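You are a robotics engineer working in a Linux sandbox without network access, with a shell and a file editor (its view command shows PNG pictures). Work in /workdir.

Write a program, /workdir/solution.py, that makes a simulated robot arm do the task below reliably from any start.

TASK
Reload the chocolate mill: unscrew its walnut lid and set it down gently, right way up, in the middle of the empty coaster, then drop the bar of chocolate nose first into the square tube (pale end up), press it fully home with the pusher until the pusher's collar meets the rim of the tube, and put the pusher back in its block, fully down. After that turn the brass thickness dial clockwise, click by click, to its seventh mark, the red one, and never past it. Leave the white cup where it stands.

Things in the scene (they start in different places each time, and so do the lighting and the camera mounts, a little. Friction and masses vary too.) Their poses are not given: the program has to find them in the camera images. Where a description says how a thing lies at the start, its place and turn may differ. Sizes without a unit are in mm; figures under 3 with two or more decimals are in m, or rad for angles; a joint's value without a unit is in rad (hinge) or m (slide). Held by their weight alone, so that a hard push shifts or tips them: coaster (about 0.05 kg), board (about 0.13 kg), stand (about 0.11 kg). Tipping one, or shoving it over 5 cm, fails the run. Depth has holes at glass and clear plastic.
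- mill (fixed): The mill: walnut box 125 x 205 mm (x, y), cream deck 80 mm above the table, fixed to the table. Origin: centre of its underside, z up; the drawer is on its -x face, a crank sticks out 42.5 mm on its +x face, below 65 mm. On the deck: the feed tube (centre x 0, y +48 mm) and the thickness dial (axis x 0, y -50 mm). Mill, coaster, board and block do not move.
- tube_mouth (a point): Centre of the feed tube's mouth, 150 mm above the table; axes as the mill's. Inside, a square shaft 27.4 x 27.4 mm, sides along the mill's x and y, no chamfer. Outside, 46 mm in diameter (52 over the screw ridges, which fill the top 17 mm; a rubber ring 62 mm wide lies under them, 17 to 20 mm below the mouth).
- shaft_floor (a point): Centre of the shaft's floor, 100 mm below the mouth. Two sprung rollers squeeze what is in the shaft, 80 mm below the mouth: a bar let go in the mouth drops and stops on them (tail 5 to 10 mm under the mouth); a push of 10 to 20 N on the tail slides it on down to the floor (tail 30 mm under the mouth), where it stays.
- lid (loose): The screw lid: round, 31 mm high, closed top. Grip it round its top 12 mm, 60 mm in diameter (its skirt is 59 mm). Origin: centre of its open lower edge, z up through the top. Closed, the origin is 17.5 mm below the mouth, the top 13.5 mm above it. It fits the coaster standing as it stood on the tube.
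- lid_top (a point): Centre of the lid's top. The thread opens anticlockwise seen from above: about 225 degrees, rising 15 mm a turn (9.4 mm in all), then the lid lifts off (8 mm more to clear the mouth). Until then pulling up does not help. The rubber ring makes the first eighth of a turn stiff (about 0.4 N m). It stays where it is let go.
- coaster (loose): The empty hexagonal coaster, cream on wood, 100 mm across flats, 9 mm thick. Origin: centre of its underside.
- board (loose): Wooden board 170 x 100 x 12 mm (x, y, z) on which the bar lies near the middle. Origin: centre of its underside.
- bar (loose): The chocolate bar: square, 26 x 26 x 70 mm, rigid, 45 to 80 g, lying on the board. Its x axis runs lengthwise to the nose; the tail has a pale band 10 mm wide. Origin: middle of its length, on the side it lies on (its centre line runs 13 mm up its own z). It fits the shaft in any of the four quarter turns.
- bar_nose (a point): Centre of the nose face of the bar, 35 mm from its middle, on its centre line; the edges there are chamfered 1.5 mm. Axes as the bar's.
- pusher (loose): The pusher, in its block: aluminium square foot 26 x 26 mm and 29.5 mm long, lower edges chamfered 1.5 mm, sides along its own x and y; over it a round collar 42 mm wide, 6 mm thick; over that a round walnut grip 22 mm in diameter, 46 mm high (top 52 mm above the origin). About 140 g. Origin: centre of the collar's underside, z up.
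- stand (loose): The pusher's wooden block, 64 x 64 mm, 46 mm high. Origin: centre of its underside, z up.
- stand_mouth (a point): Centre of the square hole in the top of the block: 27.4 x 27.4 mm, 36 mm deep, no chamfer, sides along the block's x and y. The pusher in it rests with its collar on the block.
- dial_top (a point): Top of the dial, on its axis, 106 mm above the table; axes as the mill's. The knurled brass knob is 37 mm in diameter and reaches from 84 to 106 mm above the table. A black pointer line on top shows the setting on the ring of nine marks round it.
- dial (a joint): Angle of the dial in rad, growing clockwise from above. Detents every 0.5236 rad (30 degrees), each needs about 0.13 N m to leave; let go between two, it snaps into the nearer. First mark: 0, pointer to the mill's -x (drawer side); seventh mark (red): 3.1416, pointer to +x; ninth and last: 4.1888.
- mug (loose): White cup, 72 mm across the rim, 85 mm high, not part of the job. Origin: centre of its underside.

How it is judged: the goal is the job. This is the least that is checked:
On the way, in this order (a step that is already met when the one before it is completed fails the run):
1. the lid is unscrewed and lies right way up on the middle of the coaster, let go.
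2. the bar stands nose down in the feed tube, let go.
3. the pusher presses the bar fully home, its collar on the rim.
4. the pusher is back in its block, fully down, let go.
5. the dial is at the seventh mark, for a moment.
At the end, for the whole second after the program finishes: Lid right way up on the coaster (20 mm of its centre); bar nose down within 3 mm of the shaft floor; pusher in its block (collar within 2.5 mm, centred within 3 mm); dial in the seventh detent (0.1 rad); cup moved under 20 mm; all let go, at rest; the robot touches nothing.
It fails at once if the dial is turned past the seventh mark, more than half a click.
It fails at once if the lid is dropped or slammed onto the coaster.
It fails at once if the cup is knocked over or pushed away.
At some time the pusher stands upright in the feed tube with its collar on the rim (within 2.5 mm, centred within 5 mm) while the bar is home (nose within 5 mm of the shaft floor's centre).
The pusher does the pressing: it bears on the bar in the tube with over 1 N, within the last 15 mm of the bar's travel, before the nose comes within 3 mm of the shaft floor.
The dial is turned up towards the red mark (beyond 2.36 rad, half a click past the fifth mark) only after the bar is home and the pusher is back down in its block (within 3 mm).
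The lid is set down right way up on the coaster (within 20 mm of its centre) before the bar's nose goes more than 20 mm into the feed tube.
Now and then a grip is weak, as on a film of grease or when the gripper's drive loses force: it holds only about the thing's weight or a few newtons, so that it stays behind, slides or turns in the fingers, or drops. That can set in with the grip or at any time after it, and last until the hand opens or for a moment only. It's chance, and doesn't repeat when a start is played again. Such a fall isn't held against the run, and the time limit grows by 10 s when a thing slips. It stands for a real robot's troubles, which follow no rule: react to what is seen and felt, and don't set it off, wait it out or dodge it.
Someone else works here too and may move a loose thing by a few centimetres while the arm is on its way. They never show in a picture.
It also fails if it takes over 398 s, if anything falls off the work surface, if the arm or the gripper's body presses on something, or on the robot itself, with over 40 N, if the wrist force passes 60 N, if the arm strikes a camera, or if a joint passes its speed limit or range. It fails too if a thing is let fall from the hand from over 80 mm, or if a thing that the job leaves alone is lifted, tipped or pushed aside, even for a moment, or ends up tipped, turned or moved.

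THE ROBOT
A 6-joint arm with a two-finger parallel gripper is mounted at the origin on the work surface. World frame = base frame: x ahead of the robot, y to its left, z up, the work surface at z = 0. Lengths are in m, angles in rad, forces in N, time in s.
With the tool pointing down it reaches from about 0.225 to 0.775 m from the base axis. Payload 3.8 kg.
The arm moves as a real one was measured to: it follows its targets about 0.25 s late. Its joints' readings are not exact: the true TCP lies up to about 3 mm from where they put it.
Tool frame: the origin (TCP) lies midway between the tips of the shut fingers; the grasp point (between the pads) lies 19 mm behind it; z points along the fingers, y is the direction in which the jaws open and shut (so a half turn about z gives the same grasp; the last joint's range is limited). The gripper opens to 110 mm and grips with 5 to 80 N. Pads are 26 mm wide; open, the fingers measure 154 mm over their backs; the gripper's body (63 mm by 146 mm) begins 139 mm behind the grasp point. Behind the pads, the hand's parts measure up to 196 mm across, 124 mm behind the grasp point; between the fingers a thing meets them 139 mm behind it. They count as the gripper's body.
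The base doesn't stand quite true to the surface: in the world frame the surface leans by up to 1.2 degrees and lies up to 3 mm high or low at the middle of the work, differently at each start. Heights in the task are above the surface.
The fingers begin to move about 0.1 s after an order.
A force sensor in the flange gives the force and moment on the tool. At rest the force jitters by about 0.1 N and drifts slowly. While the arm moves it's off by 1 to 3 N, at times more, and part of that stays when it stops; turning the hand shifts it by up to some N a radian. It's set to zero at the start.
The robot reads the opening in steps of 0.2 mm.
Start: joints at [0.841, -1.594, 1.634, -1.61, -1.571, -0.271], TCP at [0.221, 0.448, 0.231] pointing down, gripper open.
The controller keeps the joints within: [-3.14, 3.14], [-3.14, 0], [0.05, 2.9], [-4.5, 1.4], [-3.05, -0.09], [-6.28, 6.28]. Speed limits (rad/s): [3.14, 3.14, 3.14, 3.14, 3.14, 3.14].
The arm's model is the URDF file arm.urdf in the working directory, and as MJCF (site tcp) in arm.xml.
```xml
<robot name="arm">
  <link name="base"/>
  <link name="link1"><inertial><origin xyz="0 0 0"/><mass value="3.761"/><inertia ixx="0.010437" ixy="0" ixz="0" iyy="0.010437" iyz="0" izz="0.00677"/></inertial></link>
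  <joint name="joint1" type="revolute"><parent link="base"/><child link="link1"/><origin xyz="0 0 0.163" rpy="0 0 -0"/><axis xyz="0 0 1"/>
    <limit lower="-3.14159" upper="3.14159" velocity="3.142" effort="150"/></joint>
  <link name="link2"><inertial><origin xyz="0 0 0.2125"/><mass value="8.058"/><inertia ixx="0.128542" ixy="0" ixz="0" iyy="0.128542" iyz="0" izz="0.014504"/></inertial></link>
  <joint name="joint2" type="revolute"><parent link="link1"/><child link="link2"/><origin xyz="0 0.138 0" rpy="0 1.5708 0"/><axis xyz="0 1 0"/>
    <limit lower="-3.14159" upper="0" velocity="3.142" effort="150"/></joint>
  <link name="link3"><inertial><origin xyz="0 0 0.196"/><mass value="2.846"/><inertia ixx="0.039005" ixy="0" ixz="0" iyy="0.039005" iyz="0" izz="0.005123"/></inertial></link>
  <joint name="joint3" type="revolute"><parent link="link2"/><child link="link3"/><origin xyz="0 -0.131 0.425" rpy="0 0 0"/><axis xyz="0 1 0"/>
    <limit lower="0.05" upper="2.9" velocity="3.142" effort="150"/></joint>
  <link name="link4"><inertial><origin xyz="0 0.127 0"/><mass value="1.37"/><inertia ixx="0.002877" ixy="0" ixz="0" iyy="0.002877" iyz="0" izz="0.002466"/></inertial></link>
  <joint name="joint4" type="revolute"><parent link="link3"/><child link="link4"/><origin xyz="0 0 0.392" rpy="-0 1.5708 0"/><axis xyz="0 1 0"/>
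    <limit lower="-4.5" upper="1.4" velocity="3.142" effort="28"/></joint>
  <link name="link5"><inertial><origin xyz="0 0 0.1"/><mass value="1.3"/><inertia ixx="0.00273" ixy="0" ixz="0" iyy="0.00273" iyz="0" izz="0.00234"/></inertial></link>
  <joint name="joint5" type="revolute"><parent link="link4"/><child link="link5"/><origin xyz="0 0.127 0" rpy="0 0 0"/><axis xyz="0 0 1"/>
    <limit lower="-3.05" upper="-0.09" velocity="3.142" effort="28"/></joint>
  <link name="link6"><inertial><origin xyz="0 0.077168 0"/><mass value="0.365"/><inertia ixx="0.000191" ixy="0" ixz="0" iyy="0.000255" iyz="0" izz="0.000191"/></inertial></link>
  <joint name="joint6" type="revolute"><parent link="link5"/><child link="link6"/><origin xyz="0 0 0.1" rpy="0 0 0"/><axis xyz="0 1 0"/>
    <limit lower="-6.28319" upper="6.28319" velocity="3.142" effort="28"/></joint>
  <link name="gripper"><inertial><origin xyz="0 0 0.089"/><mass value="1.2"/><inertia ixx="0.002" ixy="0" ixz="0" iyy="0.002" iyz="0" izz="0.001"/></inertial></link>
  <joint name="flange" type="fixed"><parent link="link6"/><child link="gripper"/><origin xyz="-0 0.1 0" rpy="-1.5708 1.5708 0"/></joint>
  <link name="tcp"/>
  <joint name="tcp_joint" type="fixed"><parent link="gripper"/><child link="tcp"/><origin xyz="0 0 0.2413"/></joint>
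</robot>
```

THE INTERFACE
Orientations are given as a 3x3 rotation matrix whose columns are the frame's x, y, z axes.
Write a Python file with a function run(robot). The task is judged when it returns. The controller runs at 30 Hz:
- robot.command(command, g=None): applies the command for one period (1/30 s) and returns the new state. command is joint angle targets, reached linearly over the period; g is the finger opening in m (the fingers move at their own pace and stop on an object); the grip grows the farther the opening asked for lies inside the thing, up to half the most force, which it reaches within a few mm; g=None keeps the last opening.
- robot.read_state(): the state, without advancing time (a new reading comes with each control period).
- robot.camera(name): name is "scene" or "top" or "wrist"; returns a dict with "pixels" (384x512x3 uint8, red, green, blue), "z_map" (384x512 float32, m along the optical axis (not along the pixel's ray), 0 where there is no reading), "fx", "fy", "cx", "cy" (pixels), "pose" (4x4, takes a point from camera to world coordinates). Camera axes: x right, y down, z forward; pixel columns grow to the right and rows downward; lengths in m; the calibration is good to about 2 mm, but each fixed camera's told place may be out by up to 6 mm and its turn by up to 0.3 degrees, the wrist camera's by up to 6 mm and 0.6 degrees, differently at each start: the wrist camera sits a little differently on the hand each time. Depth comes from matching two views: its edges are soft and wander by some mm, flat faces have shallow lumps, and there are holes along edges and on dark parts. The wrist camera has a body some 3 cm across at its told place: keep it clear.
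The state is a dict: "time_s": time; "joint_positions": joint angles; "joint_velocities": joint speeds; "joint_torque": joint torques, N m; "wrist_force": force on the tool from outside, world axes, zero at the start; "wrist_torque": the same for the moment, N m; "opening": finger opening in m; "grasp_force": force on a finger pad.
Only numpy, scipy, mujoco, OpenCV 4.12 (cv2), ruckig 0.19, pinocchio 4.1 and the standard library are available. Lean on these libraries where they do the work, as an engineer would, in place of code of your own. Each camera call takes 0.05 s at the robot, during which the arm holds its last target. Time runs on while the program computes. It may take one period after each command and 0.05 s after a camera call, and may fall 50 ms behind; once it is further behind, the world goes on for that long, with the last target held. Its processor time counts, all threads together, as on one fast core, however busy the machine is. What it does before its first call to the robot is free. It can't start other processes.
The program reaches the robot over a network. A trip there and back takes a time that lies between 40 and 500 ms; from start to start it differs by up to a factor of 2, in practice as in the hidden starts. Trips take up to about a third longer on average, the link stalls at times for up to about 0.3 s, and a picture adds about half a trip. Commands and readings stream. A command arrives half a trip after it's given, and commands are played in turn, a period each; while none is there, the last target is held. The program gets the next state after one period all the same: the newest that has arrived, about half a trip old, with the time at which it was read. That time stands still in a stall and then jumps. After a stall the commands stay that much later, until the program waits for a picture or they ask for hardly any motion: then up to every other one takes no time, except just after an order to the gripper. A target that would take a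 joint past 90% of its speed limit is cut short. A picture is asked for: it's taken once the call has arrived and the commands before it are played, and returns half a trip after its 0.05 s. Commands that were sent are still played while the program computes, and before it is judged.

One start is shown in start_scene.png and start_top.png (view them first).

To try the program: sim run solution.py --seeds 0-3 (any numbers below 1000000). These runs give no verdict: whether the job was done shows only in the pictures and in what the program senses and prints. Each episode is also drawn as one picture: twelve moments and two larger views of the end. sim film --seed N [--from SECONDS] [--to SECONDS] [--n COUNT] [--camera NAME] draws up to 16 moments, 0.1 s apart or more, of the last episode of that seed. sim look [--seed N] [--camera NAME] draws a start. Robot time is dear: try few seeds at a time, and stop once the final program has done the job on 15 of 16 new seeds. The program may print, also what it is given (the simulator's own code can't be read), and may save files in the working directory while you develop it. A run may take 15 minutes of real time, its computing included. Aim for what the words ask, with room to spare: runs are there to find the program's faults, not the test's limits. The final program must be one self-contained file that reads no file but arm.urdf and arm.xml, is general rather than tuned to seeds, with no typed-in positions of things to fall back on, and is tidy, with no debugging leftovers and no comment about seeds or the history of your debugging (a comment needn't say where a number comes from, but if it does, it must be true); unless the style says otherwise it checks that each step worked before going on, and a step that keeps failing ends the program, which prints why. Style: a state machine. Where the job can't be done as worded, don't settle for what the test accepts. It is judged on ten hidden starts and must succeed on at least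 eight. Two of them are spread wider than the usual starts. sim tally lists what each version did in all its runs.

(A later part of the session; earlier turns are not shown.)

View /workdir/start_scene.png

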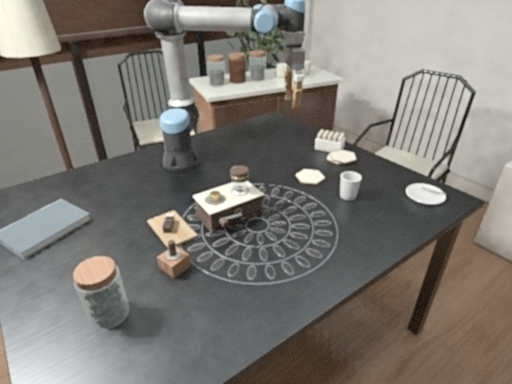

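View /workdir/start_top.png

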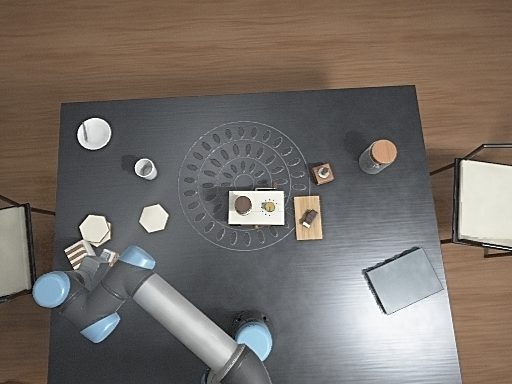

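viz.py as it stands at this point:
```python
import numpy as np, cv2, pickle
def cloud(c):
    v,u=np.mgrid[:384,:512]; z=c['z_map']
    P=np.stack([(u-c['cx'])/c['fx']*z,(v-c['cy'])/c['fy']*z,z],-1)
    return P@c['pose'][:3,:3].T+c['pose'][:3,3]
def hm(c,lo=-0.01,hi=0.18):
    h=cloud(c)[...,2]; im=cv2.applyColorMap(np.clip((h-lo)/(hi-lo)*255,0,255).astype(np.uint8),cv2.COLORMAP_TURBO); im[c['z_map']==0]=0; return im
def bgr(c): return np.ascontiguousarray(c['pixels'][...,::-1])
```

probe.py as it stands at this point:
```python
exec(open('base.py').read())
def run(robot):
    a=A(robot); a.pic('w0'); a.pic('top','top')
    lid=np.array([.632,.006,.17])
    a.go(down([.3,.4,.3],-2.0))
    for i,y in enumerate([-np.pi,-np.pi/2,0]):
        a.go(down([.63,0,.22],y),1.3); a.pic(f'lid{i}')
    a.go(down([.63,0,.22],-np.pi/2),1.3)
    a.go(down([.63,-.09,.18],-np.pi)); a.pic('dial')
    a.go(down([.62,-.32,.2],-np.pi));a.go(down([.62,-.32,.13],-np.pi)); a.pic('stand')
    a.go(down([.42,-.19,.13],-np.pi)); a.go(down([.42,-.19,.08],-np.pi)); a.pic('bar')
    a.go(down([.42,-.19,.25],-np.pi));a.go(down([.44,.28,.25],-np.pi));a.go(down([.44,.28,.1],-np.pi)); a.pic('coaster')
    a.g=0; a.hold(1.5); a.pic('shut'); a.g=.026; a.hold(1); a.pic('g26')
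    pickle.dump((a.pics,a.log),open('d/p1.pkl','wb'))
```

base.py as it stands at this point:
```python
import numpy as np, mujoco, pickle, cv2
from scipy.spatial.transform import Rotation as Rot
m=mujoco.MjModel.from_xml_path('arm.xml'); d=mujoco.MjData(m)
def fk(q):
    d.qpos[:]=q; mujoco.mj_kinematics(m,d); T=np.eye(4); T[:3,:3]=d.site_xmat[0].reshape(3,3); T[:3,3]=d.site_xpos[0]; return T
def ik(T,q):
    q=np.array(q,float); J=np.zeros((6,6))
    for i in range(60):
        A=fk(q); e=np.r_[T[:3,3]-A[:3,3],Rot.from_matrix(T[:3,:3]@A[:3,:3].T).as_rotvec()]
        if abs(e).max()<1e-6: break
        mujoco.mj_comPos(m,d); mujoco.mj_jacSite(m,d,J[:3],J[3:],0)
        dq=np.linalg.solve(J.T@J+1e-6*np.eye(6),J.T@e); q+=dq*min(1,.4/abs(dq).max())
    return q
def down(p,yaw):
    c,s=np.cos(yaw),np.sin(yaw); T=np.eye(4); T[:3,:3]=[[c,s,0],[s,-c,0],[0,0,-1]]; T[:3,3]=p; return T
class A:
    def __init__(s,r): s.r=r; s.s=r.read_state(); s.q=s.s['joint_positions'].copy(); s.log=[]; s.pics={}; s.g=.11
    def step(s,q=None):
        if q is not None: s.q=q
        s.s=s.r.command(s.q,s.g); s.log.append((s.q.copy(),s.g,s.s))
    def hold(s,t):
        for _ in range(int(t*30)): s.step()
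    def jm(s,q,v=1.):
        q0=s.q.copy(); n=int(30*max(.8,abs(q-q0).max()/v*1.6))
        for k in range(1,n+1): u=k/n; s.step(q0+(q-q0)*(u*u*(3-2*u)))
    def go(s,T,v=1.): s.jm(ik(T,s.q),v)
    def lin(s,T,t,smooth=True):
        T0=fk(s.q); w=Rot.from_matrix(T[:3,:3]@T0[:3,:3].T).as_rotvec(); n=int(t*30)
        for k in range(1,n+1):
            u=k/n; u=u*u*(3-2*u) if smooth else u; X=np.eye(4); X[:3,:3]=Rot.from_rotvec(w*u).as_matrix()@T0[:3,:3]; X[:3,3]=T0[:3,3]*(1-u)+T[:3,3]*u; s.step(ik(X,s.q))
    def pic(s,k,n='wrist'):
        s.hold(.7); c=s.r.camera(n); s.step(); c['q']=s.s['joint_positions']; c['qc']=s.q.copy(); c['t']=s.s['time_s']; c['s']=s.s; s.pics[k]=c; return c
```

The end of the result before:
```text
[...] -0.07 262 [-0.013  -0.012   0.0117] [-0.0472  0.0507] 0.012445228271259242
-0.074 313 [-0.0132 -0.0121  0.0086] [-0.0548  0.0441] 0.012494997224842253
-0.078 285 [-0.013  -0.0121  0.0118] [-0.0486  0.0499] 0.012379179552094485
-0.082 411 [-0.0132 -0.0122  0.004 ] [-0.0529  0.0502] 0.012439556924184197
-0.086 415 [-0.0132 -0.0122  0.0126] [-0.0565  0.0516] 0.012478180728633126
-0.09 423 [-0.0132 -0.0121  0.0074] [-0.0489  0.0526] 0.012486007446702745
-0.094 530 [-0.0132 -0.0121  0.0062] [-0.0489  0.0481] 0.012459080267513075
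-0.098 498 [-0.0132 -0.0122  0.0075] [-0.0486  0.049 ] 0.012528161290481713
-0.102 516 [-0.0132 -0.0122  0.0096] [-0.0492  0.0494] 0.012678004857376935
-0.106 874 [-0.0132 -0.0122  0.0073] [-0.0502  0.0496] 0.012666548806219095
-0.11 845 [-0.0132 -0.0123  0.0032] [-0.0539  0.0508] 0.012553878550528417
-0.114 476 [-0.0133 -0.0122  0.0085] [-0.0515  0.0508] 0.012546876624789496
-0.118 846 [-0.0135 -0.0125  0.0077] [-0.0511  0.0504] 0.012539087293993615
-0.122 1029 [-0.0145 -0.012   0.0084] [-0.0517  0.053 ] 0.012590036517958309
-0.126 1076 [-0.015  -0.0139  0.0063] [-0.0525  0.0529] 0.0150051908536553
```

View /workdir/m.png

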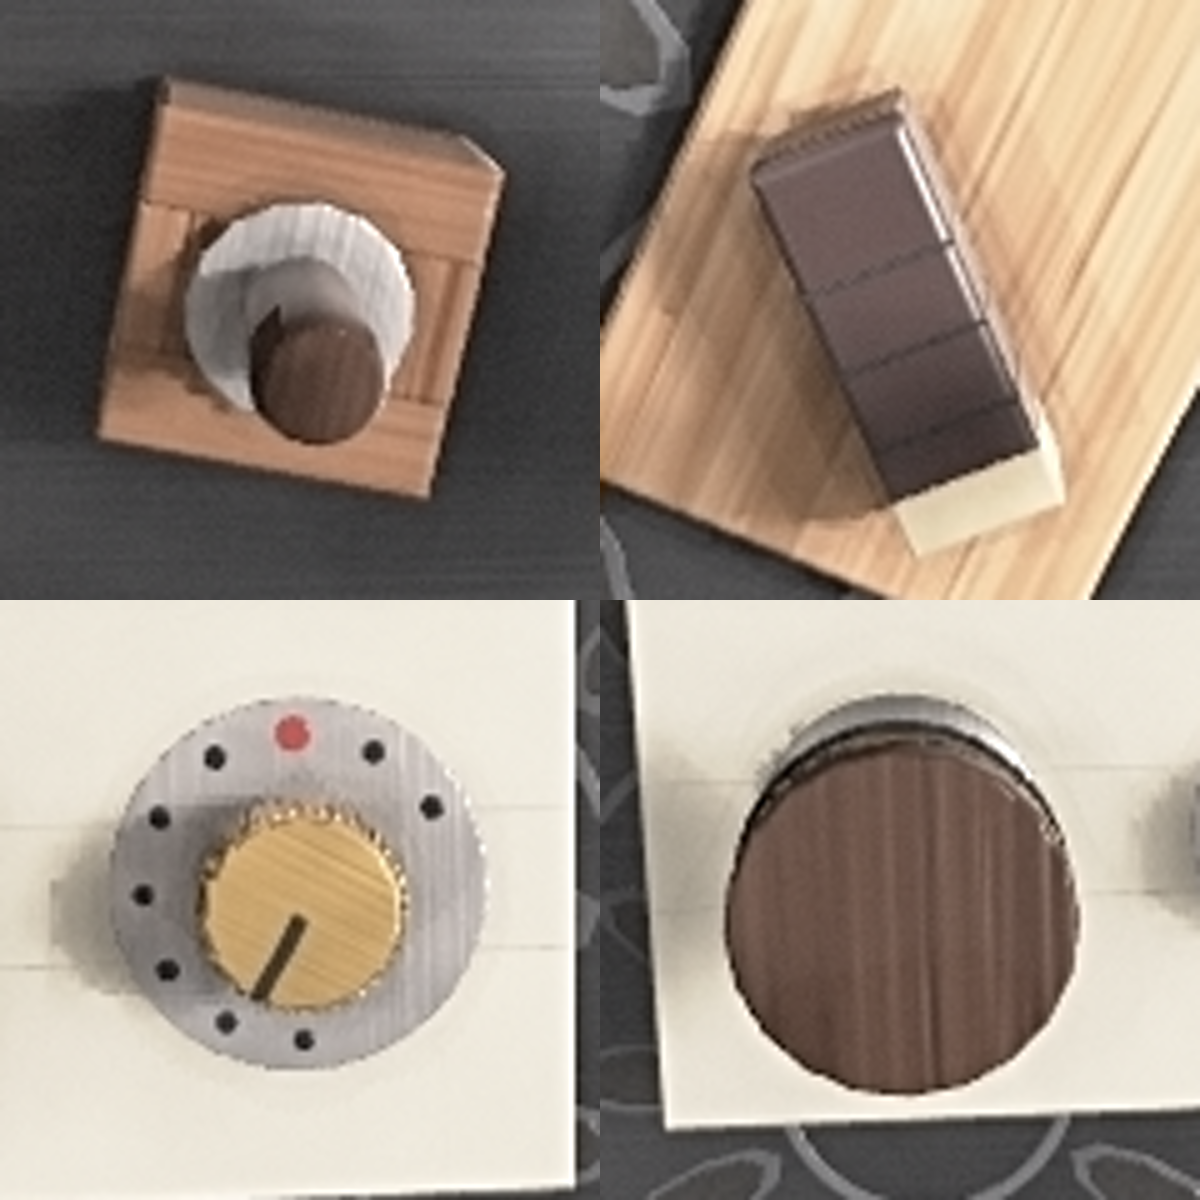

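```bash
cd /workdir; cat > t2.py <<'E'
from viz import *
from base import *
o,l=pickle.load(open('d/p1.pkl','rb'))
def pose(x):
    T=np.eye(4);T[:3,:3]=Rot.from_rotvec(x[3:6]).as_matrix();T[:3,3]=x[:3];return T
X=pose(np.array([-0.003,-0.0029,-0.0005,0.0034,0.006,0.0111]))
for k,lo,hi,c0 in [('bar',.030,.042,(.42,-.18)),('stand',.040,.06,(.61,-.33)),('stand',.085,.11,(.61,-.33)),('coaster',.012,.02,(.446,.3))]:
    c=dict(o[k]);c['pose']=c['pose']@X;P=cloud(c).reshape(-1,3);P=P[(P[:,2]>lo)&(P[:,2]<hi)&(np.hypot(*(P[:,:2]-c0).T)<.06)]
    print(k,cv2.minAreaRect((P[:,:2]*1000).astype(np.float32)),np.median(P[:,2]))
E
python t2.py
```

```text
bar ((406.7986145019531, -158.94058227539062), (73.90104675292969, 62.21274185180664), 21.680479049682617) 0.03895977889754232
stand ((616.3563842773438, -338.3569030761719), (63.53672790527344, 65.07685852050781), 78.77217102050781) 0.044526593920445945
stand ((610.4625244140625, -357.13043212890625), (59.28166961669922, 29.599502563476562), 82.16657257080078) 0.09575677419777384
coaster ((442.77294921875, 299.9364318847656), (102.62043762207031, 113.37859344482422), 62.13902282714844) 0.014986597319647327
```

```bash
cd /workdir; sed -i 's/\.030,\.042,(.42,-.18)/.033,.042,(.42,-.18)/; s/P\[:,:2\]-c0).T)<.06)\]/P[:,:2]-c0).T)<.06)]; P=P[np.hypot(*(P[:,:2]-np.median(P[:,:2],0)).T)<(.014 if lo>.08 else .045 if lo>.02 else .07)]/' t2.py; python t2.py; python - <<'E'
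exec(open('/workdir/t2.py').read().split('for k,')[0])
c=dict(o['bar']);c['pose']=c['pose']@X;P=cloud(c).reshape(-1,3);P=P[(P[:,2]>.033)&(P[:,2]<.042)&(np.hypot(*(P[:,:2]-(.42,-.17)).T)<.05)]
m_=P.mean(0);print(m_,np.linalg.svd(P-m_,full_matrices=0)[2][0])
E
```

```text
bar ((413.6254577636719, -174.74246215820312), (72.46366882324219, 27.82238006591797), 21.607486724853516) 0.03898573331400179
stand ((616.35986328125, -338.36224365234375), (63.536190032958984, 65.07457733154297), 78.7846908569336) 0.04455245749758385
stand ((616.8521728515625, -338.6524963378906), (21.602426528930664, 21.154617309570312), 43.124671936035156) 0.09575712900863281
coaster ((442.77294921875, 299.9364318847656), (102.62043762207031, 113.37859344482422), 62.13902282714844) 0.014986597319647327
[ 0.41586385 -0.17479556  0.0388041 ] [-0.93255855 -0.36101713  0.00109115]
```

```bash
cd /workdir; cat > probe.py <<'E'
exec(open('base.py').read())
def pose(x):
    x=np.array(x,float);T=np.eye(4);T[:3,:3]=Rot.from_rotvec(x[3:6]).as_matrix();T[:3,3]=x[:3];return T
M=pose([0.6402,-0.0418,0.0011,0.0123,0.0012,0.0276])
def run(robot):
    a=A(robot); mk={}
    def mark(n): mk[n]=len(a.log)
    def guard(dirn,v,dist,F):
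        a.hold(.8); f0=a.s['wrist_force'].copy(); T=fk(a.q)
        for k in range(int(dist/v*30)):
            T[:3,3]+=np.array(dirn)*v/30; a.step(ik(T,a.q))
            if np.linalg.norm(a.s['wrist_force']-f0)>F: break
        a.hold(1); print('guard',fk(a.q)[:3,3],fk(a.s['joint_positions'])[:3,3],a.s['wrist_force']-f0)
    L=lambda z,y:M@down([0,.048,z],y)
    try:
        a.go(down([.3,.4,.3],-2.0)); a.g=0.
        a.go(L(.2,-np.pi-.6)); a.lin(L(.168,-np.pi-.6),1); mark('touch'); guard([0,0,-1],.002,.012,3); mark('e')
        a.lin(L(.18,-np.pi-.6),.7); a.g=.085; a.hold(1.2); a.lin(L(.146,-np.pi-.6),1); a.hold(.5); mark('grip'); a.g=.05; a.hold(1.5); a.pic('lidgrip'); mark('turn')
        a.lin(L(.146+.015*250/360,-np.pi-.6),0)
        for k in range(1,181):
            u=k/180; th=np.radians(250)*u*u*(3-2*u); a.step(ik(L(.146+.015*th/2/np.pi,-np.pi-.6+th),a.q))
        y=-np.pi-.6+th; a.hold(1); mark('lift'); a.lin(L(.16,y),1.5); a.hold(.7); a.lin(L(.2,y),1); a.pic('lidheld'); mark('carry')
        C=lambda z:down([.4428,.3,z],y)
        a.go(C(.2)); a.lin(C(.036),1.8); a.pic('lidlow'); mark('set'); guard([0,0,-1],.003,.015,2.5); mark('e2'); a.g=.085; a.hold(1); a.lin(C(.1),1); a.pic('lidon'); a.lin(C(.23),1)
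        a.g=.11; a.go(L(.22,-np.pi),1.3); a.go(L(.18,-np.pi)); a.pic('tube')
        n=np.array([.932,.362,0]);up=np.array([0,0,1.]);B=np.eye(4);B[:3,:3]=np.c_[n,np.cross(up,n),up];B[:3,3]=[.4138,-.1747,.026]
        s=np.sqrt(.5);G=np.eye(4);G[:3,0]=[-s,0,-s];G[:3,2]=[s,0,-s];G[:3,1]=np.cross(G[:3,2],G[:3,0]);G[:3,3]=[-.008,0,0.002]
        a.g=.06; a.go(pose([0,0,.2,0,0,0])@B@G); a.lin(pose([0,0,.05,0,0,0])@B@G,1.5); a.pic('barpre'); a.lin(B@G,1.5); a.hold(.5); mark('bargrip'); a.g=.018; a.hold(1.3); a.pic('bargrip');a.lin(pose([0,0,.2,0,0,0])@B@G,1.5); a.pic('barheld')
        def I(z,h):
            T=np.eye(4);T[:3,0]=[0,0,-1];T[:3,2]=h;T[:3,1]=np.cross(T[:3,2],T[:3,0]);T[:3,3]=[0,.048,.185+z];return M@T@G
        a.go(I(.04,[0,-1,0])); a.pic('ins_a');print(a.q); a.go(I(.04,[-1,0,0]));a.lin(I(.012,[-1,0,0]),1); a.pic('ins_b');print(a.q); mark('ins'); a.lin(I(.003,[-1,0,0]),1); guard([0,0,-1],.003,.028,5); mark('e3'); a.pic('ins_c')
    finally: pickle.dump((a.pics,a.log,mk),open('d/p2.pkl','wb'))
E
sim run probe.py --seeds 0; python -c "
from viz import *
o,l,mk=pickle.load(open('d/p2.pkl','rb'))
k=list(o);print(k,mk);k+=k[:12-len(k)]
for f,n in((bgr,'m.png'),(lambda c:hm(c,0,.25),'m2.png')): cv2.imwrite(n,np.vstack([np.hstack([f(o[n]) for n in k[i:i+3]]) for i in (0,3,6,9)]))
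"; python -c "import matplotlib"
```

View /workdir/m.png

```text
seed 0: stopped at 53.81 s: the force at the wrist passed 60 N (53.81 s)
  peaks (forces smoothed over 0.04 s; joint_speed as a share of its limit): {'wrist_N': 60.89, 'joint_speed': 0.39}
  printed:
    guard [0.63910582 0.00411479 0.16281161] [0.63935406 0.00407577 0.16368885] [-1.47974     0.48649887  9.31192375]
    guard [0.44279996 0.29999998 0.02590002] [0.44365129 0.30035468 0.02728523] [-4.69022999 -2.93227716 22.52547909]
seed 0 drawn, picture: /workdir/pics/film_3_0.png
1 run
['lidgrip', 'lidheld', 'lidlow', 'lidon', 'tube', 'barpre'] {'touch': 95, 'e': 252, 'grip': 354, 'turn': 421, 'lift': 631, 'carry': 749, 'set': 852, 'e2': 1007}
Traceback (most recent call last):
  File "<string>", line 1, in <module>
    import matplotlib
ModuleNotFoundError: No module named 'matplotlib'
```

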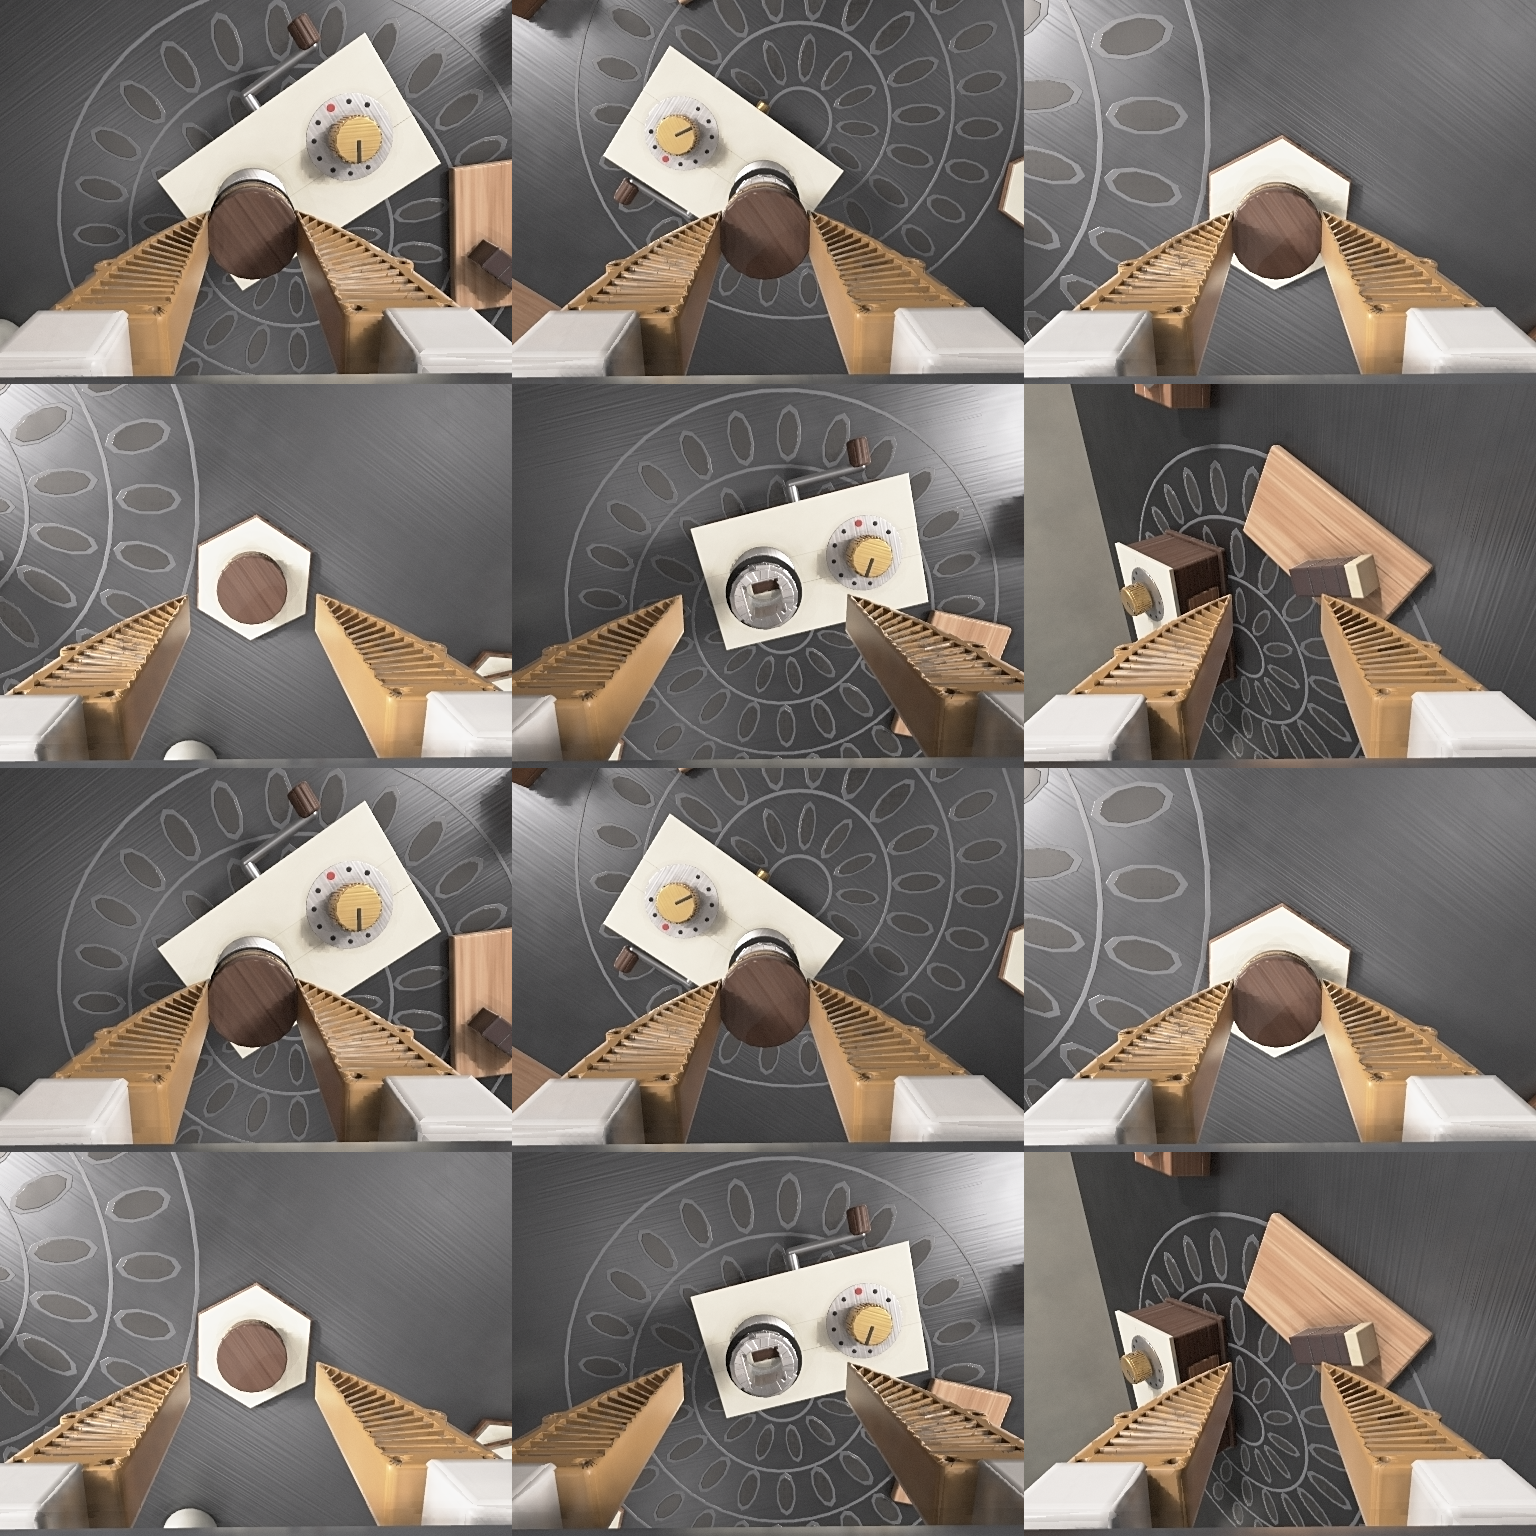

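```bash
cd /workdir; cat > lg.py <<'E'
import sys
from base import *
np.set_printoptions(precision=2,suppress=True,linewidth=170,floatmode='fixed')
def show(l,a,b,st):
    for i in range(a,b,st):
        q,g,s=l[i]; print(i,'%.2f'%s['time_s'],fk(q)[:3,3]*1000,(fk(s['joint_positions'])[:3,3]-fk(q)[:3,3])*1000,'%.2f %.2f'%(q[5],s['joint_positions'][5]),s['wrist_force'],s['wrist_torque'],'%.1f %.1f %.1f'%(g*1000,s['opening']*1000,s['grasp_force']))
E
python -c "
from lg import *
o,l,mk=pickle.load(open('d/p2.pkl','rb'))
show(l,150,250,4);print();show(l,350,750,8);print();show(l,900,1040,4)"
sed -i 's/def go(s,T,v=1.): s.jm(ik(T,s.q),v)/def go(s,T,v=1.):\n        q=ik(T,s.q); q[5]=(q[5]+4.5)%(2*np.pi)-4.5 if q[5]<-4.5 else q[5]; s.jm(q,v)/' base.py; sim run probe.py --seeds 0; python -c "
from viz import *
o,l,mk=pickle.load(open('d/p2.pkl','rb'))
k=list(o);print(k,mk);k=k[4:];k+=k[:9-len(k)]
for f,n in((bgr,'m.png'),(lambda c:hm(c,0,.25),'m2.png')): cv2.imwrite(n,np.vstack([np.hstack([f(o[n]) for n in k[i:i+3]]) for i in (0,3,6)]))
"
```

View /workdir/m.png

```text
150 4.82 [639.11   4.11 167.54] [ 0.00 -0.00  1.38] 0.36 0.36 [  6.90 -11.50  -0.08] [-0.41 -0.25  0.12] 0.0 0.5 0.0
154 4.95 [639.11   4.11 167.28] [ 0.01 -0.00  1.39] 0.36 0.36 [  7.03 -11.34  -0.11] [-0.41 -0.23  0.14] 0.0 0.5 0.0
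158 5.08 [639.11   4.11 167.01] [ 0.00 -0.00  1.39] 0.36 0.36 [  6.92 -11.61   0.08] [-0.43 -0.24  0.14] 0.0 0.5 0.0
162 5.21 [639.11   4.11 166.74] [ 0.00 -0.00  1.40] 0.36 0.36 [  6.82 -11.71  -0.09] [-0.42 -0.23  0.13] 0.0 0.5 0.0
166 5.35 [639.11   4.11 166.48] [-0.00 -0.00  1.39] 0.36 0.36 [  7.07 -11.23   0.57] [-0.42 -0.25  0.10] 0.0 0.5 0.0
170 5.46 [639.11   4.11 166.21] [-0.00  0.00  1.44] 0.36 0.36 [  6.70 -12.04   0.09] [-0.43 -0.24  0.12] 0.0 0.5 0.0
174 5.61 [639.11   4.11 165.94] [ 0.00 -0.00  1.43] 0.36 0.36 [  7.04 -11.47   0.32] [-0.42 -0.24  0.13] 0.0 0.5 0.0
178 5.75 [639.11   4.11 165.68] [-0.00 -0.00  1.40] 0.36 0.36 [  7.05 -11.75  -0.09] [-0.43 -0.25  0.12] 0.0 0.5 0.0
182 5.87 [639.11   4.11 165.41] [ 0.00 -0.00  1.42] 0.36 0.36 [  7.02 -11.55   0.25] [-0.42 -0.23  0.14] 0.0 0.5 0.0
186 6.01 [639.11   4.11 165.14] [0.01 0.01 1.40] 0.36 0.36 [  6.89 -11.42   0.12] [-0.40 -0.23  0.13] 0.0 0.5 0.0
190 6.15 [639.11   4.11 164.88] [ 0.00 -0.00  1.39] 0.36 0.36 [  7.29 -11.61  -0.17] [-0.42 -0.25  0.13] 0.0 0.5 0.0
194 6.28 [639.11   4.11 164.61] [ 0.00 -0.00  1.42] 0.36 0.36 [  7.07 -11.49   0.10] [-0.42 -0.25  0.12] 0.0 0.5 0.0
198 6.42 [639.11   4.11 164.34] [ 0.00 -0.00  1.39] 0.36 0.36 [  7.08 -11.37  -0.22] [-0.42 -0.26  0.13] 0.0 0.5 0.0
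202 6.51 [639.11   4.11 164.08] [ 0.01 -0.01  1.48] 0.36 0.36 [  6.77 -11.70   0.10] [-0.42 -0.25  0.14] 0.0 0.5 0.0
206 6.68 [639.11   4.11 163.81] [-0.00  0.00  1.39] 0.36 0.36 [  7.39 -11.58  -0.01] [-0.42 -0.24  0.11] 0.0 0.5 0.0
210 6.81 [639.11   4.11 163.54] [-0.00  0.00  1.42] 0.36 0.36 [  7.14 -11.71  -0.05] [-0.42 -0.25  0.12] 0.0 0.5 0.0
214 6.95 [639.11   4.11 163.28] [0.01 0.00 1.43] 0.36 0.36 [  6.70 -11.21   0.95] [-0.41 -0.20  0.11] 0.0 0.5 0.3
218 7.08 [639.11   4.11 163.01] [ 0.05 -0.00  1.53] 0.36 0.36 [  6.81 -11.37   1.68] [-0.38 -0.10  0.13] 0.0 0.5 0.9
222 7.22 [639.11   4.11 162.81] [ 0.08 -0.01  1.60] 0.36 0.36 [  5.88 -11.26   3.30] [-0.36  0.05  0.12] 0.0 0.5 1.6
226 7.33 [639.11   4.11 162.81] [ 0.11 -0.02  1.50] 0.36 0.36 [  5.97 -11.10   4.68] [-0.32  0.18  0.13] 0.0 0.5 2.2
230 7.48 [639.11   4.11 162.81] [ 0.16 -0.02  1.35] 0.36 0.36 [  5.53 -11.06   6.28] [-0.30  0.33  0.13] 0.0 0.5 3.2
234 7.62 [639.11   4.11 162.81] [ 0.21 -0.03  1.22] 0.36 0.36 [  5.07 -11.02   8.00] [-0.29  0.43  0.12] 0.0 0.5 3.9
238 7.72 [639.11   4.11 162.81] [ 0.24 -0.05  1.10] 0.36 0.36 [  4.72 -11.20   8.55] [-0.29  0.49  0.13] 0.0 0.5 4.2
242 7.88 [639.11   4.11 162.81] [ 0.24 -0.03  0.94] 0.36 0.36 [  4.88 -11.49   9.00] [-0.28  0.52  0.13] 0.0 0.5 4.4
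246 7.99 [639.11   4.11 162.81] [ 0.24 -0.04  0.90] 0.36 0.36 [  4.93 -11.24   8.85] [-0.27  0.53  0.14] 0.0 0.5 4.5

350 11.48 [639.08   4.38 147.68] [ 0.04 -0.11  8.77] 0.36 0.36 [  6.92 -11.44  -0.60] [-0.42 -0.25  0.11] 85.0 85.0 0.0
358 11.74 [639.08   4.38 147.68] [-0.02 -0.02  1.68] 0.36 0.36 [  7.24 -11.98  -0.06] [-0.41 -0.25  0.13] 50.0 85.0 0.0
366 12.02 [639.08   4.38 147.68] [-0.01  0.01  0.19] 0.36 0.36 [  7.40 -11.58  -0.24] [-0.43 -0.26  0.12] 50.0 85.0 0.0
374 12.28 [639.08   4.38 147.68] [0.14 0.26 0.05] 0.36 0.36 [  8.43 -10.07  -0.72] [ 0.07 -0.67  0.13] 50.0 56.6 40.0
382 12.54 [639.08   4.38 147.68] [0.14 0.25 0.05] 0.36 0.36 [ 8.30 -9.96 -0.34] [ 0.11 -0.68  0.12] 50.0 56.6 40.0
390 12.81 [639.08   4.38 147.68] [0.14 0.25 0.04] 0.36 0.36 [ 8.70 -9.19 -0.10] [ 0.09 -0.67  0.11] 50.0 56.6 40.0
398 13.07 [639.08   4.38 147.68] [0.14 0.25 0.04] 0.36 0.36 [ 8.43 -9.79 -0.59] [ 0.10 -0.69  0.12] 50.0 56.6 40.0
406 13.32 [639.08   4.38 147.68] [0.15 0.26 0.05] 0.36 0.36 [ 8.20 -9.90 -0.40] [ 0.09 -0.69  0.11] 50.0 56.6 40.0
414 13.61 [639.08   4.38 147.68] [0.14 0.25 0.04] 0.36 0.36 [ 8.47 -9.57 -0.01] [ 0.11 -0.67  0.12] 50.0 56.6 40.0
422 14.59 [639.08   4.38 147.68] [0.14 0.25 0.04] 0.36 0.36 [ 8.34 -9.48 -0.45] [ 0.09 -0.68  0.11] 50.0 56.6 40.0
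430 14.87 [639.08   4.38 147.77] [ 0.14  0.25 -0.05] 0.32 0.36 [ 8.15 -9.49 -0.27] [ 0.10 -0.68  0.11] 50.0 56.6 40.0
438 15.13 [639.08   4.38 147.97] [ 0.14  0.26 -0.25] 0.24 0.36 [ 8.36 -9.66 -0.04] [ 0.10 -0.67  0.10] 50.0 56.6 40.0
446 15.36 [639.08   4.38 148.27] [ 0.15  0.24 -0.52] 0.11 0.35 [  8.43 -10.25  -0.27] [ 0.03 -0.64 -0.07] 50.0 56.6 40.0
454 15.67 [639.08   4.37 148.65] [ 0.10  0.12 -0.78] -0.05 0.29 [ 8.74 -9.99 -0.41] [-0.14 -0.59 -0.10] 50.0 56.6 40.0
462 15.93 [639.08   4.37 149.12] [ 0.10  0.13 -1.01] -0.24 0.19 [ 8.70 -8.73 -0.12] [-0.06 -0.55 -0.07] 50.0 56.6 40.0
470 16.19 [639.08   4.36 149.64] [ 0.08  0.11 -1.23] -0.46 0.06 [ 8.80 -8.23 -0.14] [-0.11 -0.45 -0.07] 50.0 56.6 40.0
478 16.40 [639.08   4.35 150.23] [ 0.07  0.07 -1.49] -0.71 -0.07 [ 7.45 -7.62 -0.04] [-0.11 -0.51 -0.07] 50.0 56.6 40.0
486 16.70 [639.08   4.35 150.85] [-0.02  0.13 -1.72] -0.97 -0.29 [ 6.88 -4.76 -1.37] [-0.04 -0.40  0.05] 50.0 56.6 40.0
494 17.00 [639.08   4.34 151.51] [-0.00  0.11 -1.85] -1.24 -0.52 [ 6.56 -3.60 -1.09] [ 0.00 -0.44  0.04] 50.0 56.6 40.0
502 17.24 [639.08   4.33 152.20] [-0.06  0.09 -2.04] -1.53 -0.74 [ 4.96 -2.45 -1.14] [-0.05 -0.23  0.03] 50.0 56.6 40.0
510 17.53 [639.08   4.32 152.89] [-0.02  0.07 -2.02] -1.82 -1.02 [ 3.17 -0.05 -2.67] [ 0.03 -0.22  0.01] 50.0 56.6 40.0
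518 17.77 [639.08   4.31 153.58] [ 0.01  0.03 -2.10] -2.11 -1.27 [ 1.14  0.59 -1.56] [ 0.05 -0.28 -0.01] 50.0 56.6 40.0
526 18.07 [639.08   4.30 154.26] [-0.01 -0.01 -2.04] -2.40 -1.59 [-1.96  0.95 -1.09] [-0.06 -0.17 -0.03] 50.0 56.6 40.0
534 18.32 [639.09   4.30 154.92] [-0.03  0.06 -2.04] -2.67 -1.87 [-4.53 -0.32 -0.71] [-0.03  0.13 -0.01] 50.0 56.6 40.0
542 18.56 [639.09   4.29 155.55] [ 0.05  0.07 -2.03] -2.93 -2.12 [-7.12 -1.12 -0.62] [ 0.01 -0.11 -0.00] 50.0 56.6 40.0
550 18.84 [639.09   4.28 156.13] [ 0.06  0.01 -1.90] -3.18 -2.42 [-8.15 -2.62 -2.15] [-0.10 -0.16 -0.02] 50.0 56.6 40.0
558 19.13 [639.09   4.27 156.66] [ 0.01 -0.02 -1.74] -3.40 -2.72 [-9.50 -6.64 -1.96] [-0.38  0.00 -0.00] 50.0 56.6 40.0
566 19.40 [639.09   4.27 157.12] [-0.01  0.07 -1.60] -3.59 -2.98 [-10.73  -8.33  -2.17] [-0.23  0.23  0.04] 50.0 56.6 40.0
574 19.65 [639.09   4.26 157.51] [ 0.06  0.01 -1.45] -3.76 -3.21 [-9.30 -9.50 -2.08] [-0.33 -0.19  0.04] 50.0 56.6 40.0
582 19.93 [639.09   4.26 157.80] [-0.05  0.03 -1.19] -3.88 -3.44 [-10.12 -12.07  -1.90] [-0.48  0.20  0.08] 50.0 56.6 40.0
590 20.20 [639.09   4.26 158.00] [ 0.06  0.03 -0.97] -3.96 -3.62 [ -8.01 -13.73  -1.99] [-0.42 -0.17  0.08] 50.0 56.6 40.0
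598 20.44 [639.09   4.26 158.09] [-0.01  0.05 -0.68] -4.00 -3.76 [ -8.07 -13.98  -1.43] [-0.49  0.14  0.10] 50.0 56.6 40.0
606 20.73 [639.09   4.26 158.10] [ 0.02 -0.03 -0.37] -4.00 -3.89 [ -7.53 -15.50  -1.98] [-0.66 -0.02  0.11] 50.0 56.6 40.0
614 21.00 [639.09   4.26 158.10] [ 0.05 -0.01 -0.17] -4.00 -3.97 [ -6.82 -16.12  -1.37] [-0.58 -0.13  0.10] 50.0 56.6 40.0
622 21.25 [639.09   4.26 158.10] [ 0.06  0.03 -0.09] -4.00 -4.00 [ -6.12 -16.00  -1.58] [-0.55 -0.11  0.12] 50.0 56.6 40.0
630 21.51 [639.09   4.26 158.10] [ 0.05  0.03 -0.09] -4.00 -4.00 [ -6.42 -15.59  -1.53] [-0.53 -0.14  0.12] 50.0 56.6 40.0
638 21.78 [639.09   4.25 158.40] [ 0.05  0.03 -0.39] -4.00 -4.00 [ -5.96 -15.89  -1.41] [-0.53 -0.14  0.12] 50.0 56.6 40.0
646 22.03 [639.09   4.24 159.13] [ 0.05  0.05 -1.12] -4.00 -4.00 [ -5.97 -15.70  -1.31] [-0.53 -0.14  0.12] 50.0 56.6 40.0
654 22.32 [639.09   4.23 160.07] [ 0.05  0.07 -1.98] -4.00 -4.00 [ -6.08 -15.55  -1.84] [-0.47 -0.16  0.11] 50.0 56.6 40.0
662 22.58 [639.09   4.22 160.95] [ 0.04  0.08 -2.44] -4.00 -4.00 [ -5.99 -15.54  -1.89] [-0.47 -0.15  0.11] 50.0 56.6 40.0
670 22.87 [639.09   4.21 161.56] [ 0.03  0.07 -2.21] -4.00 -4.00 [ -5.56 -15.28  -1.80] [-0.48 -0.11  0.12] 50.0 56.6 40.0
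678 23.12 [639.09   4.21 161.68] [ 0.02  0.05 -1.43] -4.00 -4.00 [ -6.49 -16.14  -1.36] [-0.54 -0.09  0.11] 50.0 56.6 40.0
686 23.38 [639.09   4.21 161.68] [ 0.01  0.03 -0.69] -4.00 -4.00 [ -6.49 -15.78  -2.00] [-0.54 -0.06  0.13] 50.0 56.6 40.0
694 23.65 [639.09   4.21 161.68] [ 0.01  0.02 -0.22] -4.00 -4.00 [ -6.57 -16.56  -1.83] [-0.57 -0.04  0.11] 50.0 56.6 40.0
702 23.93 [639.10   4.16 165.84] [ 0.01  0.06 -4.30] -4.00 -4.00 [ -6.34 -16.12  -2.00] [-0.59 -0.03  0.12] 50.0 56.6 40.0
710 24.06 [639.12   3.99 179.68] [ -0.02   0.24 -18.13] -4.00 -4.00 [ -6.48 -16.30  -1.93] [-0.58 -0.03  0.13] 50.0 56.6 40.0
718 24.47 [639.14   3.81 194.66] [ -0.06   0.41 -32.27] -4.00 -4.00 [ -7.05 -16.28  -1.52] [-0.57  0.08  0.13] 50.0 56.6 40.0
726 24.72 [639.15   3.72 201.68] [ -0.16   0.48 -37.46] -4.00 -4.00 [ -7.96 -16.18  -2.08] [-0.56  0.26  0.11] 50.0 56.6 40.0
734 24.98 [639.15   3.72 201.68] [ -0.12   0.36 -28.21] -4.00 -4.00 [ -7.04 -16.44  -1.87] [-0.59  0.24  0.15] 50.0 56.6 40.0
742 25.27 [639.15   3.72 201.68] [ -0.01   0.16 -12.53] -4.00 -4.00 [ -7.13 -16.82  -1.68] [-0.59  0.22  0.12] 50.0 56.6 40.0

900 32.01 [442.80 300.00  33.50] [-0.11 -0.03  1.96] -3.42 -3.42 [ -7.58 -15.75  -0.84] [-0.53  0.27  0.11] 50.0 56.6 40.0
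904 32.15 [442.80 300.00  33.10] [-0.10 -0.03  1.98] -3.42 -3.42 [ -7.12 -15.97  -0.65] [-0.52  0.25  0.10] 50.0 56.6 40.0
908 32.29 [442.80 300.00  32.70] [-0.09 -0.03  1.99] -3.42 -3.42 [ -7.29 -15.90  -1.03] [-0.52  0.27  0.11] 50.0 56.6 40.0
912 32.42 [442.80 300.00  32.30] [-0.10 -0.04  2.00] -3.42 -3.42 [ -7.14 -15.83  -0.95] [-0.53  0.26  0.11] 50.0 56.6 40.0
916 32.56 [442.80 300.00  31.90] [-0.11 -0.03  2.00] -3.42 -3.42 [ -7.31 -15.86  -1.08] [-0.53  0.25  0.12] 50.0 56.6 40.0
920 32.69 [442.80 300.00  31.50] [-0.09 -0.03  2.02] -3.42 -3.42 [ -7.96 -16.21  -0.81] [-0.54  0.26  0.10] 50.0 56.6 40.0
924 32.82 [442.80 300.00  31.10] [-0.10 -0.03  2.04] -3.42 -3.42 [ -7.44 -15.98  -0.76] [-0.54  0.25  0.11] 50.0 56.6 40.0
928 32.96 [442.80 300.00  30.70] [-0.11 -0.03  2.01] -3.42 -3.42 [ -7.40 -16.07  -1.42] [-0.53  0.27  0.11] 50.0 56.6 40.0
932 33.09 [442.80 300.00  30.30] [-0.09 -0.03  2.02] -3.42 -3.42 [ -7.38 -15.84  -0.79] [-0.53  0.26  0.13] 50.0 56.6 40.0
936 33.21 [442.80 300.00  29.90] [-0.09 -0.04  2.06] -3.42 -3.42 [ -7.27 -15.61  -0.83] [-0.51  0.26  0.11] 50.0 56.6 40.0
940 33.34 [442.80 300.00  29.50] [-0.09 -0.04  2.06] -3.42 -3.42 [ -7.19 -15.95  -0.80] [-0.52  0.25  0.10] 50.0 56.6 40.0
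944 33.48 [442.80 300.00  29.10] [-0.10 -0.03  2.03] -3.42 -3.42 [ -7.34 -15.50  -0.95] [-0.55  0.27  0.11] 50.0 56.6 40.0
948 33.62 [442.80 300.00  28.70] [-0.11 -0.03  2.03] -3.42 -3.42 [ -7.37 -15.89  -1.31] [-0.53  0.25  0.11] 50.0 56.6 40.0
952 33.73 [442.80 300.00  28.30] [-0.09 -0.03  2.12] -3.42 -3.42 [ -7.58 -15.68  -0.70] [-0.54  0.26  0.12] 50.0 56.6 40.0
956 33.89 [442.80 300.00  27.90] [-0.10 -0.04  2.01] -3.42 -3.42 [ -7.35 -16.12  -0.71] [-0.54  0.26  0.12] 50.0 56.6 40.0
960 34.02 [442.80 300.00  27.50] [-0.10 -0.03  2.03] -3.42 -3.42 [ -7.82 -15.87  -0.90] [-0.54  0.26  0.12] 50.0 56.6 40.0
964 34.16 [442.80 300.00  27.10] [-0.10 -0.03  2.01] -3.42 -3.42 [ -7.56 -16.16  -0.63] [-0.54  0.26  0.12] 50.0 56.6 40.0
968 34.29 [442.80 300.00  26.70] [-0.10 -0.03  2.01] -3.42 -3.42 [ -7.40 -15.97  -1.09] [-0.52  0.25  0.13] 50.0 56.6 40.0
972 34.39 [442.80 300.00  26.30] [-0.10 -0.03  2.11] -3.42 -3.42 [ -7.46 -16.08  -1.01] [-0.54  0.24  0.10] 50.0 56.6 40.0
976 34.56 [442.80 300.00  25.90] [-0.06 -0.03  2.06] -3.42 -3.42 [ -8.18 -16.25   1.24] [-0.63  0.50  0.13] 50.0 56.6 40.0
980 34.69 [442.80 300.00  25.90] [0.08 0.04 1.92] -3.42 -3.42 [ -8.84 -16.97   6.09] [-0.69  0.81  0.14] 50.0 56.6 40.0
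984 34.83 [442.80 300.00  25.90] [0.30 0.13 1.81] -3.42 -3.42 [ -9.41 -17.21   9.88] [-0.72  1.07  0.17] 50.0 56.6 40.0
988 34.95 [442.80 300.00  25.90] [0.48 0.22 1.70] -3.42 -3.42 [ -9.80 -17.72  13.62] [-0.76  1.31  0.15] 50.0 56.6 40.0
992 35.08 [442.80 300.00  25.90] [0.67 0.30 1.58] -3.42 -3.42 [-10.55 -18.25  17.75] [-0.81  1.57  0.16] 50.0 56.6 40.0
996 35.23 [442.80 300.00  25.90] [0.79 0.34 1.45] -3.42 -3.42 [-10.65 -18.25  19.33] [-0.88  1.66  0.13] 50.0 56.6 40.0
1000 35.36 [442.80 300.00  25.90] [0.84 0.35 1.41] -3.42 -3.42 [-11.07 -18.33  20.08] [-0.93  1.69  0.13] 50.0 56.6 40.0
1004 35.48 [442.80 300.00  25.90] [0.84 0.36 1.38] -3.42 -3.42 [-11.63 -18.42  20.95] [-1.02  1.91  0.13] 50.0 56.6 40.0
1008 35.62 [442.80 300.00  25.90] [0.86 0.36 1.38] -3.42 -3.42 [-11.44 -18.85  21.67] [-1.03  1.94  0.13] 85.0 56.6 40.0
1012 35.76 [442.80 300.00  25.90] [0.86 0.36 1.38] -3.42 -3.42 [-11.58 -18.63  21.55] [-1.01  1.95  0.13] 85.0 56.6 40.0
1016 35.86 [442.80 300.00  25.90] [0.86 0.35 1.38] -3.42 -3.42 [-11.84 -18.87  21.33] [-1.02  1.96  0.11] 85.0 56.6 40.0
1020 36.02 [442.80 300.00  25.90] [0.86 0.36 1.38] -3.42 -3.42 [-11.99 -19.04  21.75] [-1.02  1.94  0.13] 85.0 56.6 40.0
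1024 36.15 [442.80 300.00  25.90] [0.77 0.29 1.15] -3.42 -3.42 [ -7.73 -16.06   0.20] [-0.54  0.24  0.13] 85.0 61.4 0.0
1028 36.29 [442.80 300.00  25.90] [ 0.01 -0.00  0.06] -3.42 -3.42 [ -7.19 -15.92  -0.15] [-0.54  0.26  0.10] 85.0 83.6 0.0
1032 36.38 [442.80 300.00  25.90] [-0.00  0.00  0.01] -3.42 -3.42 [ -7.28 -15.90  -0.25] [-0.54  0.24  0.12] 85.0 84.8 0.0
1036 36.56 [442.80 300.00  25.90] [0.00 0.01 0.01] -3.42 -3.42 [ -7.01 -15.82  -0.25] [-0.53  0.25  0.11] 85.0 85.0 0.0
seed 0: ran (86.22 s)
  peaks (forces smoothed over 0.04 s; joint_speed as a share of its limit): {'wrist_N': 39.8, 'joint_speed': 0.39}
  printed:
    guard [0.63910582 0.00411479 0.16281161] [0.63935406 0.00407577 0.16368885] [-1.47974     0.48649887  9.31192375]
    guard [0.44279996 0.29999998 0.02590002] [0.44365129 0.30035468 0.02728523] [-4.69022999 -2.93227716 22.52547909]
    [-0.55483121 -1.08479669  1.12722046 -1.09921072 -0.93060169  0.81497744]
    [-0.3601292  -1.65122473  2.20471543 -2.86765915 -1.29205929  2.86820977]
    guard [0.63714493 0.0037157  0.16967821] [0.63709577 0.00372119 0.16966671] [-0.21013196 -0.01722213  0.32108702]
seed 0 drawn, picture: /workdir/pics/film_4_0.png
1 run
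['lidgrip', 'lidheld', 'lidlow', 'lidon', 'tube', 'barpre', 'bargrip', 'barheld', 'ins_a', 'ins_b', 'ins_c'] {'touch': 95, 'e': 252, 'grip': 354, 'turn': 421, 'lift': 631, 'carry': 749, 'set': 852, 'e2': 1007, 'bargrip': 1486, 'ins': 1913, 'e3': 2277}
```

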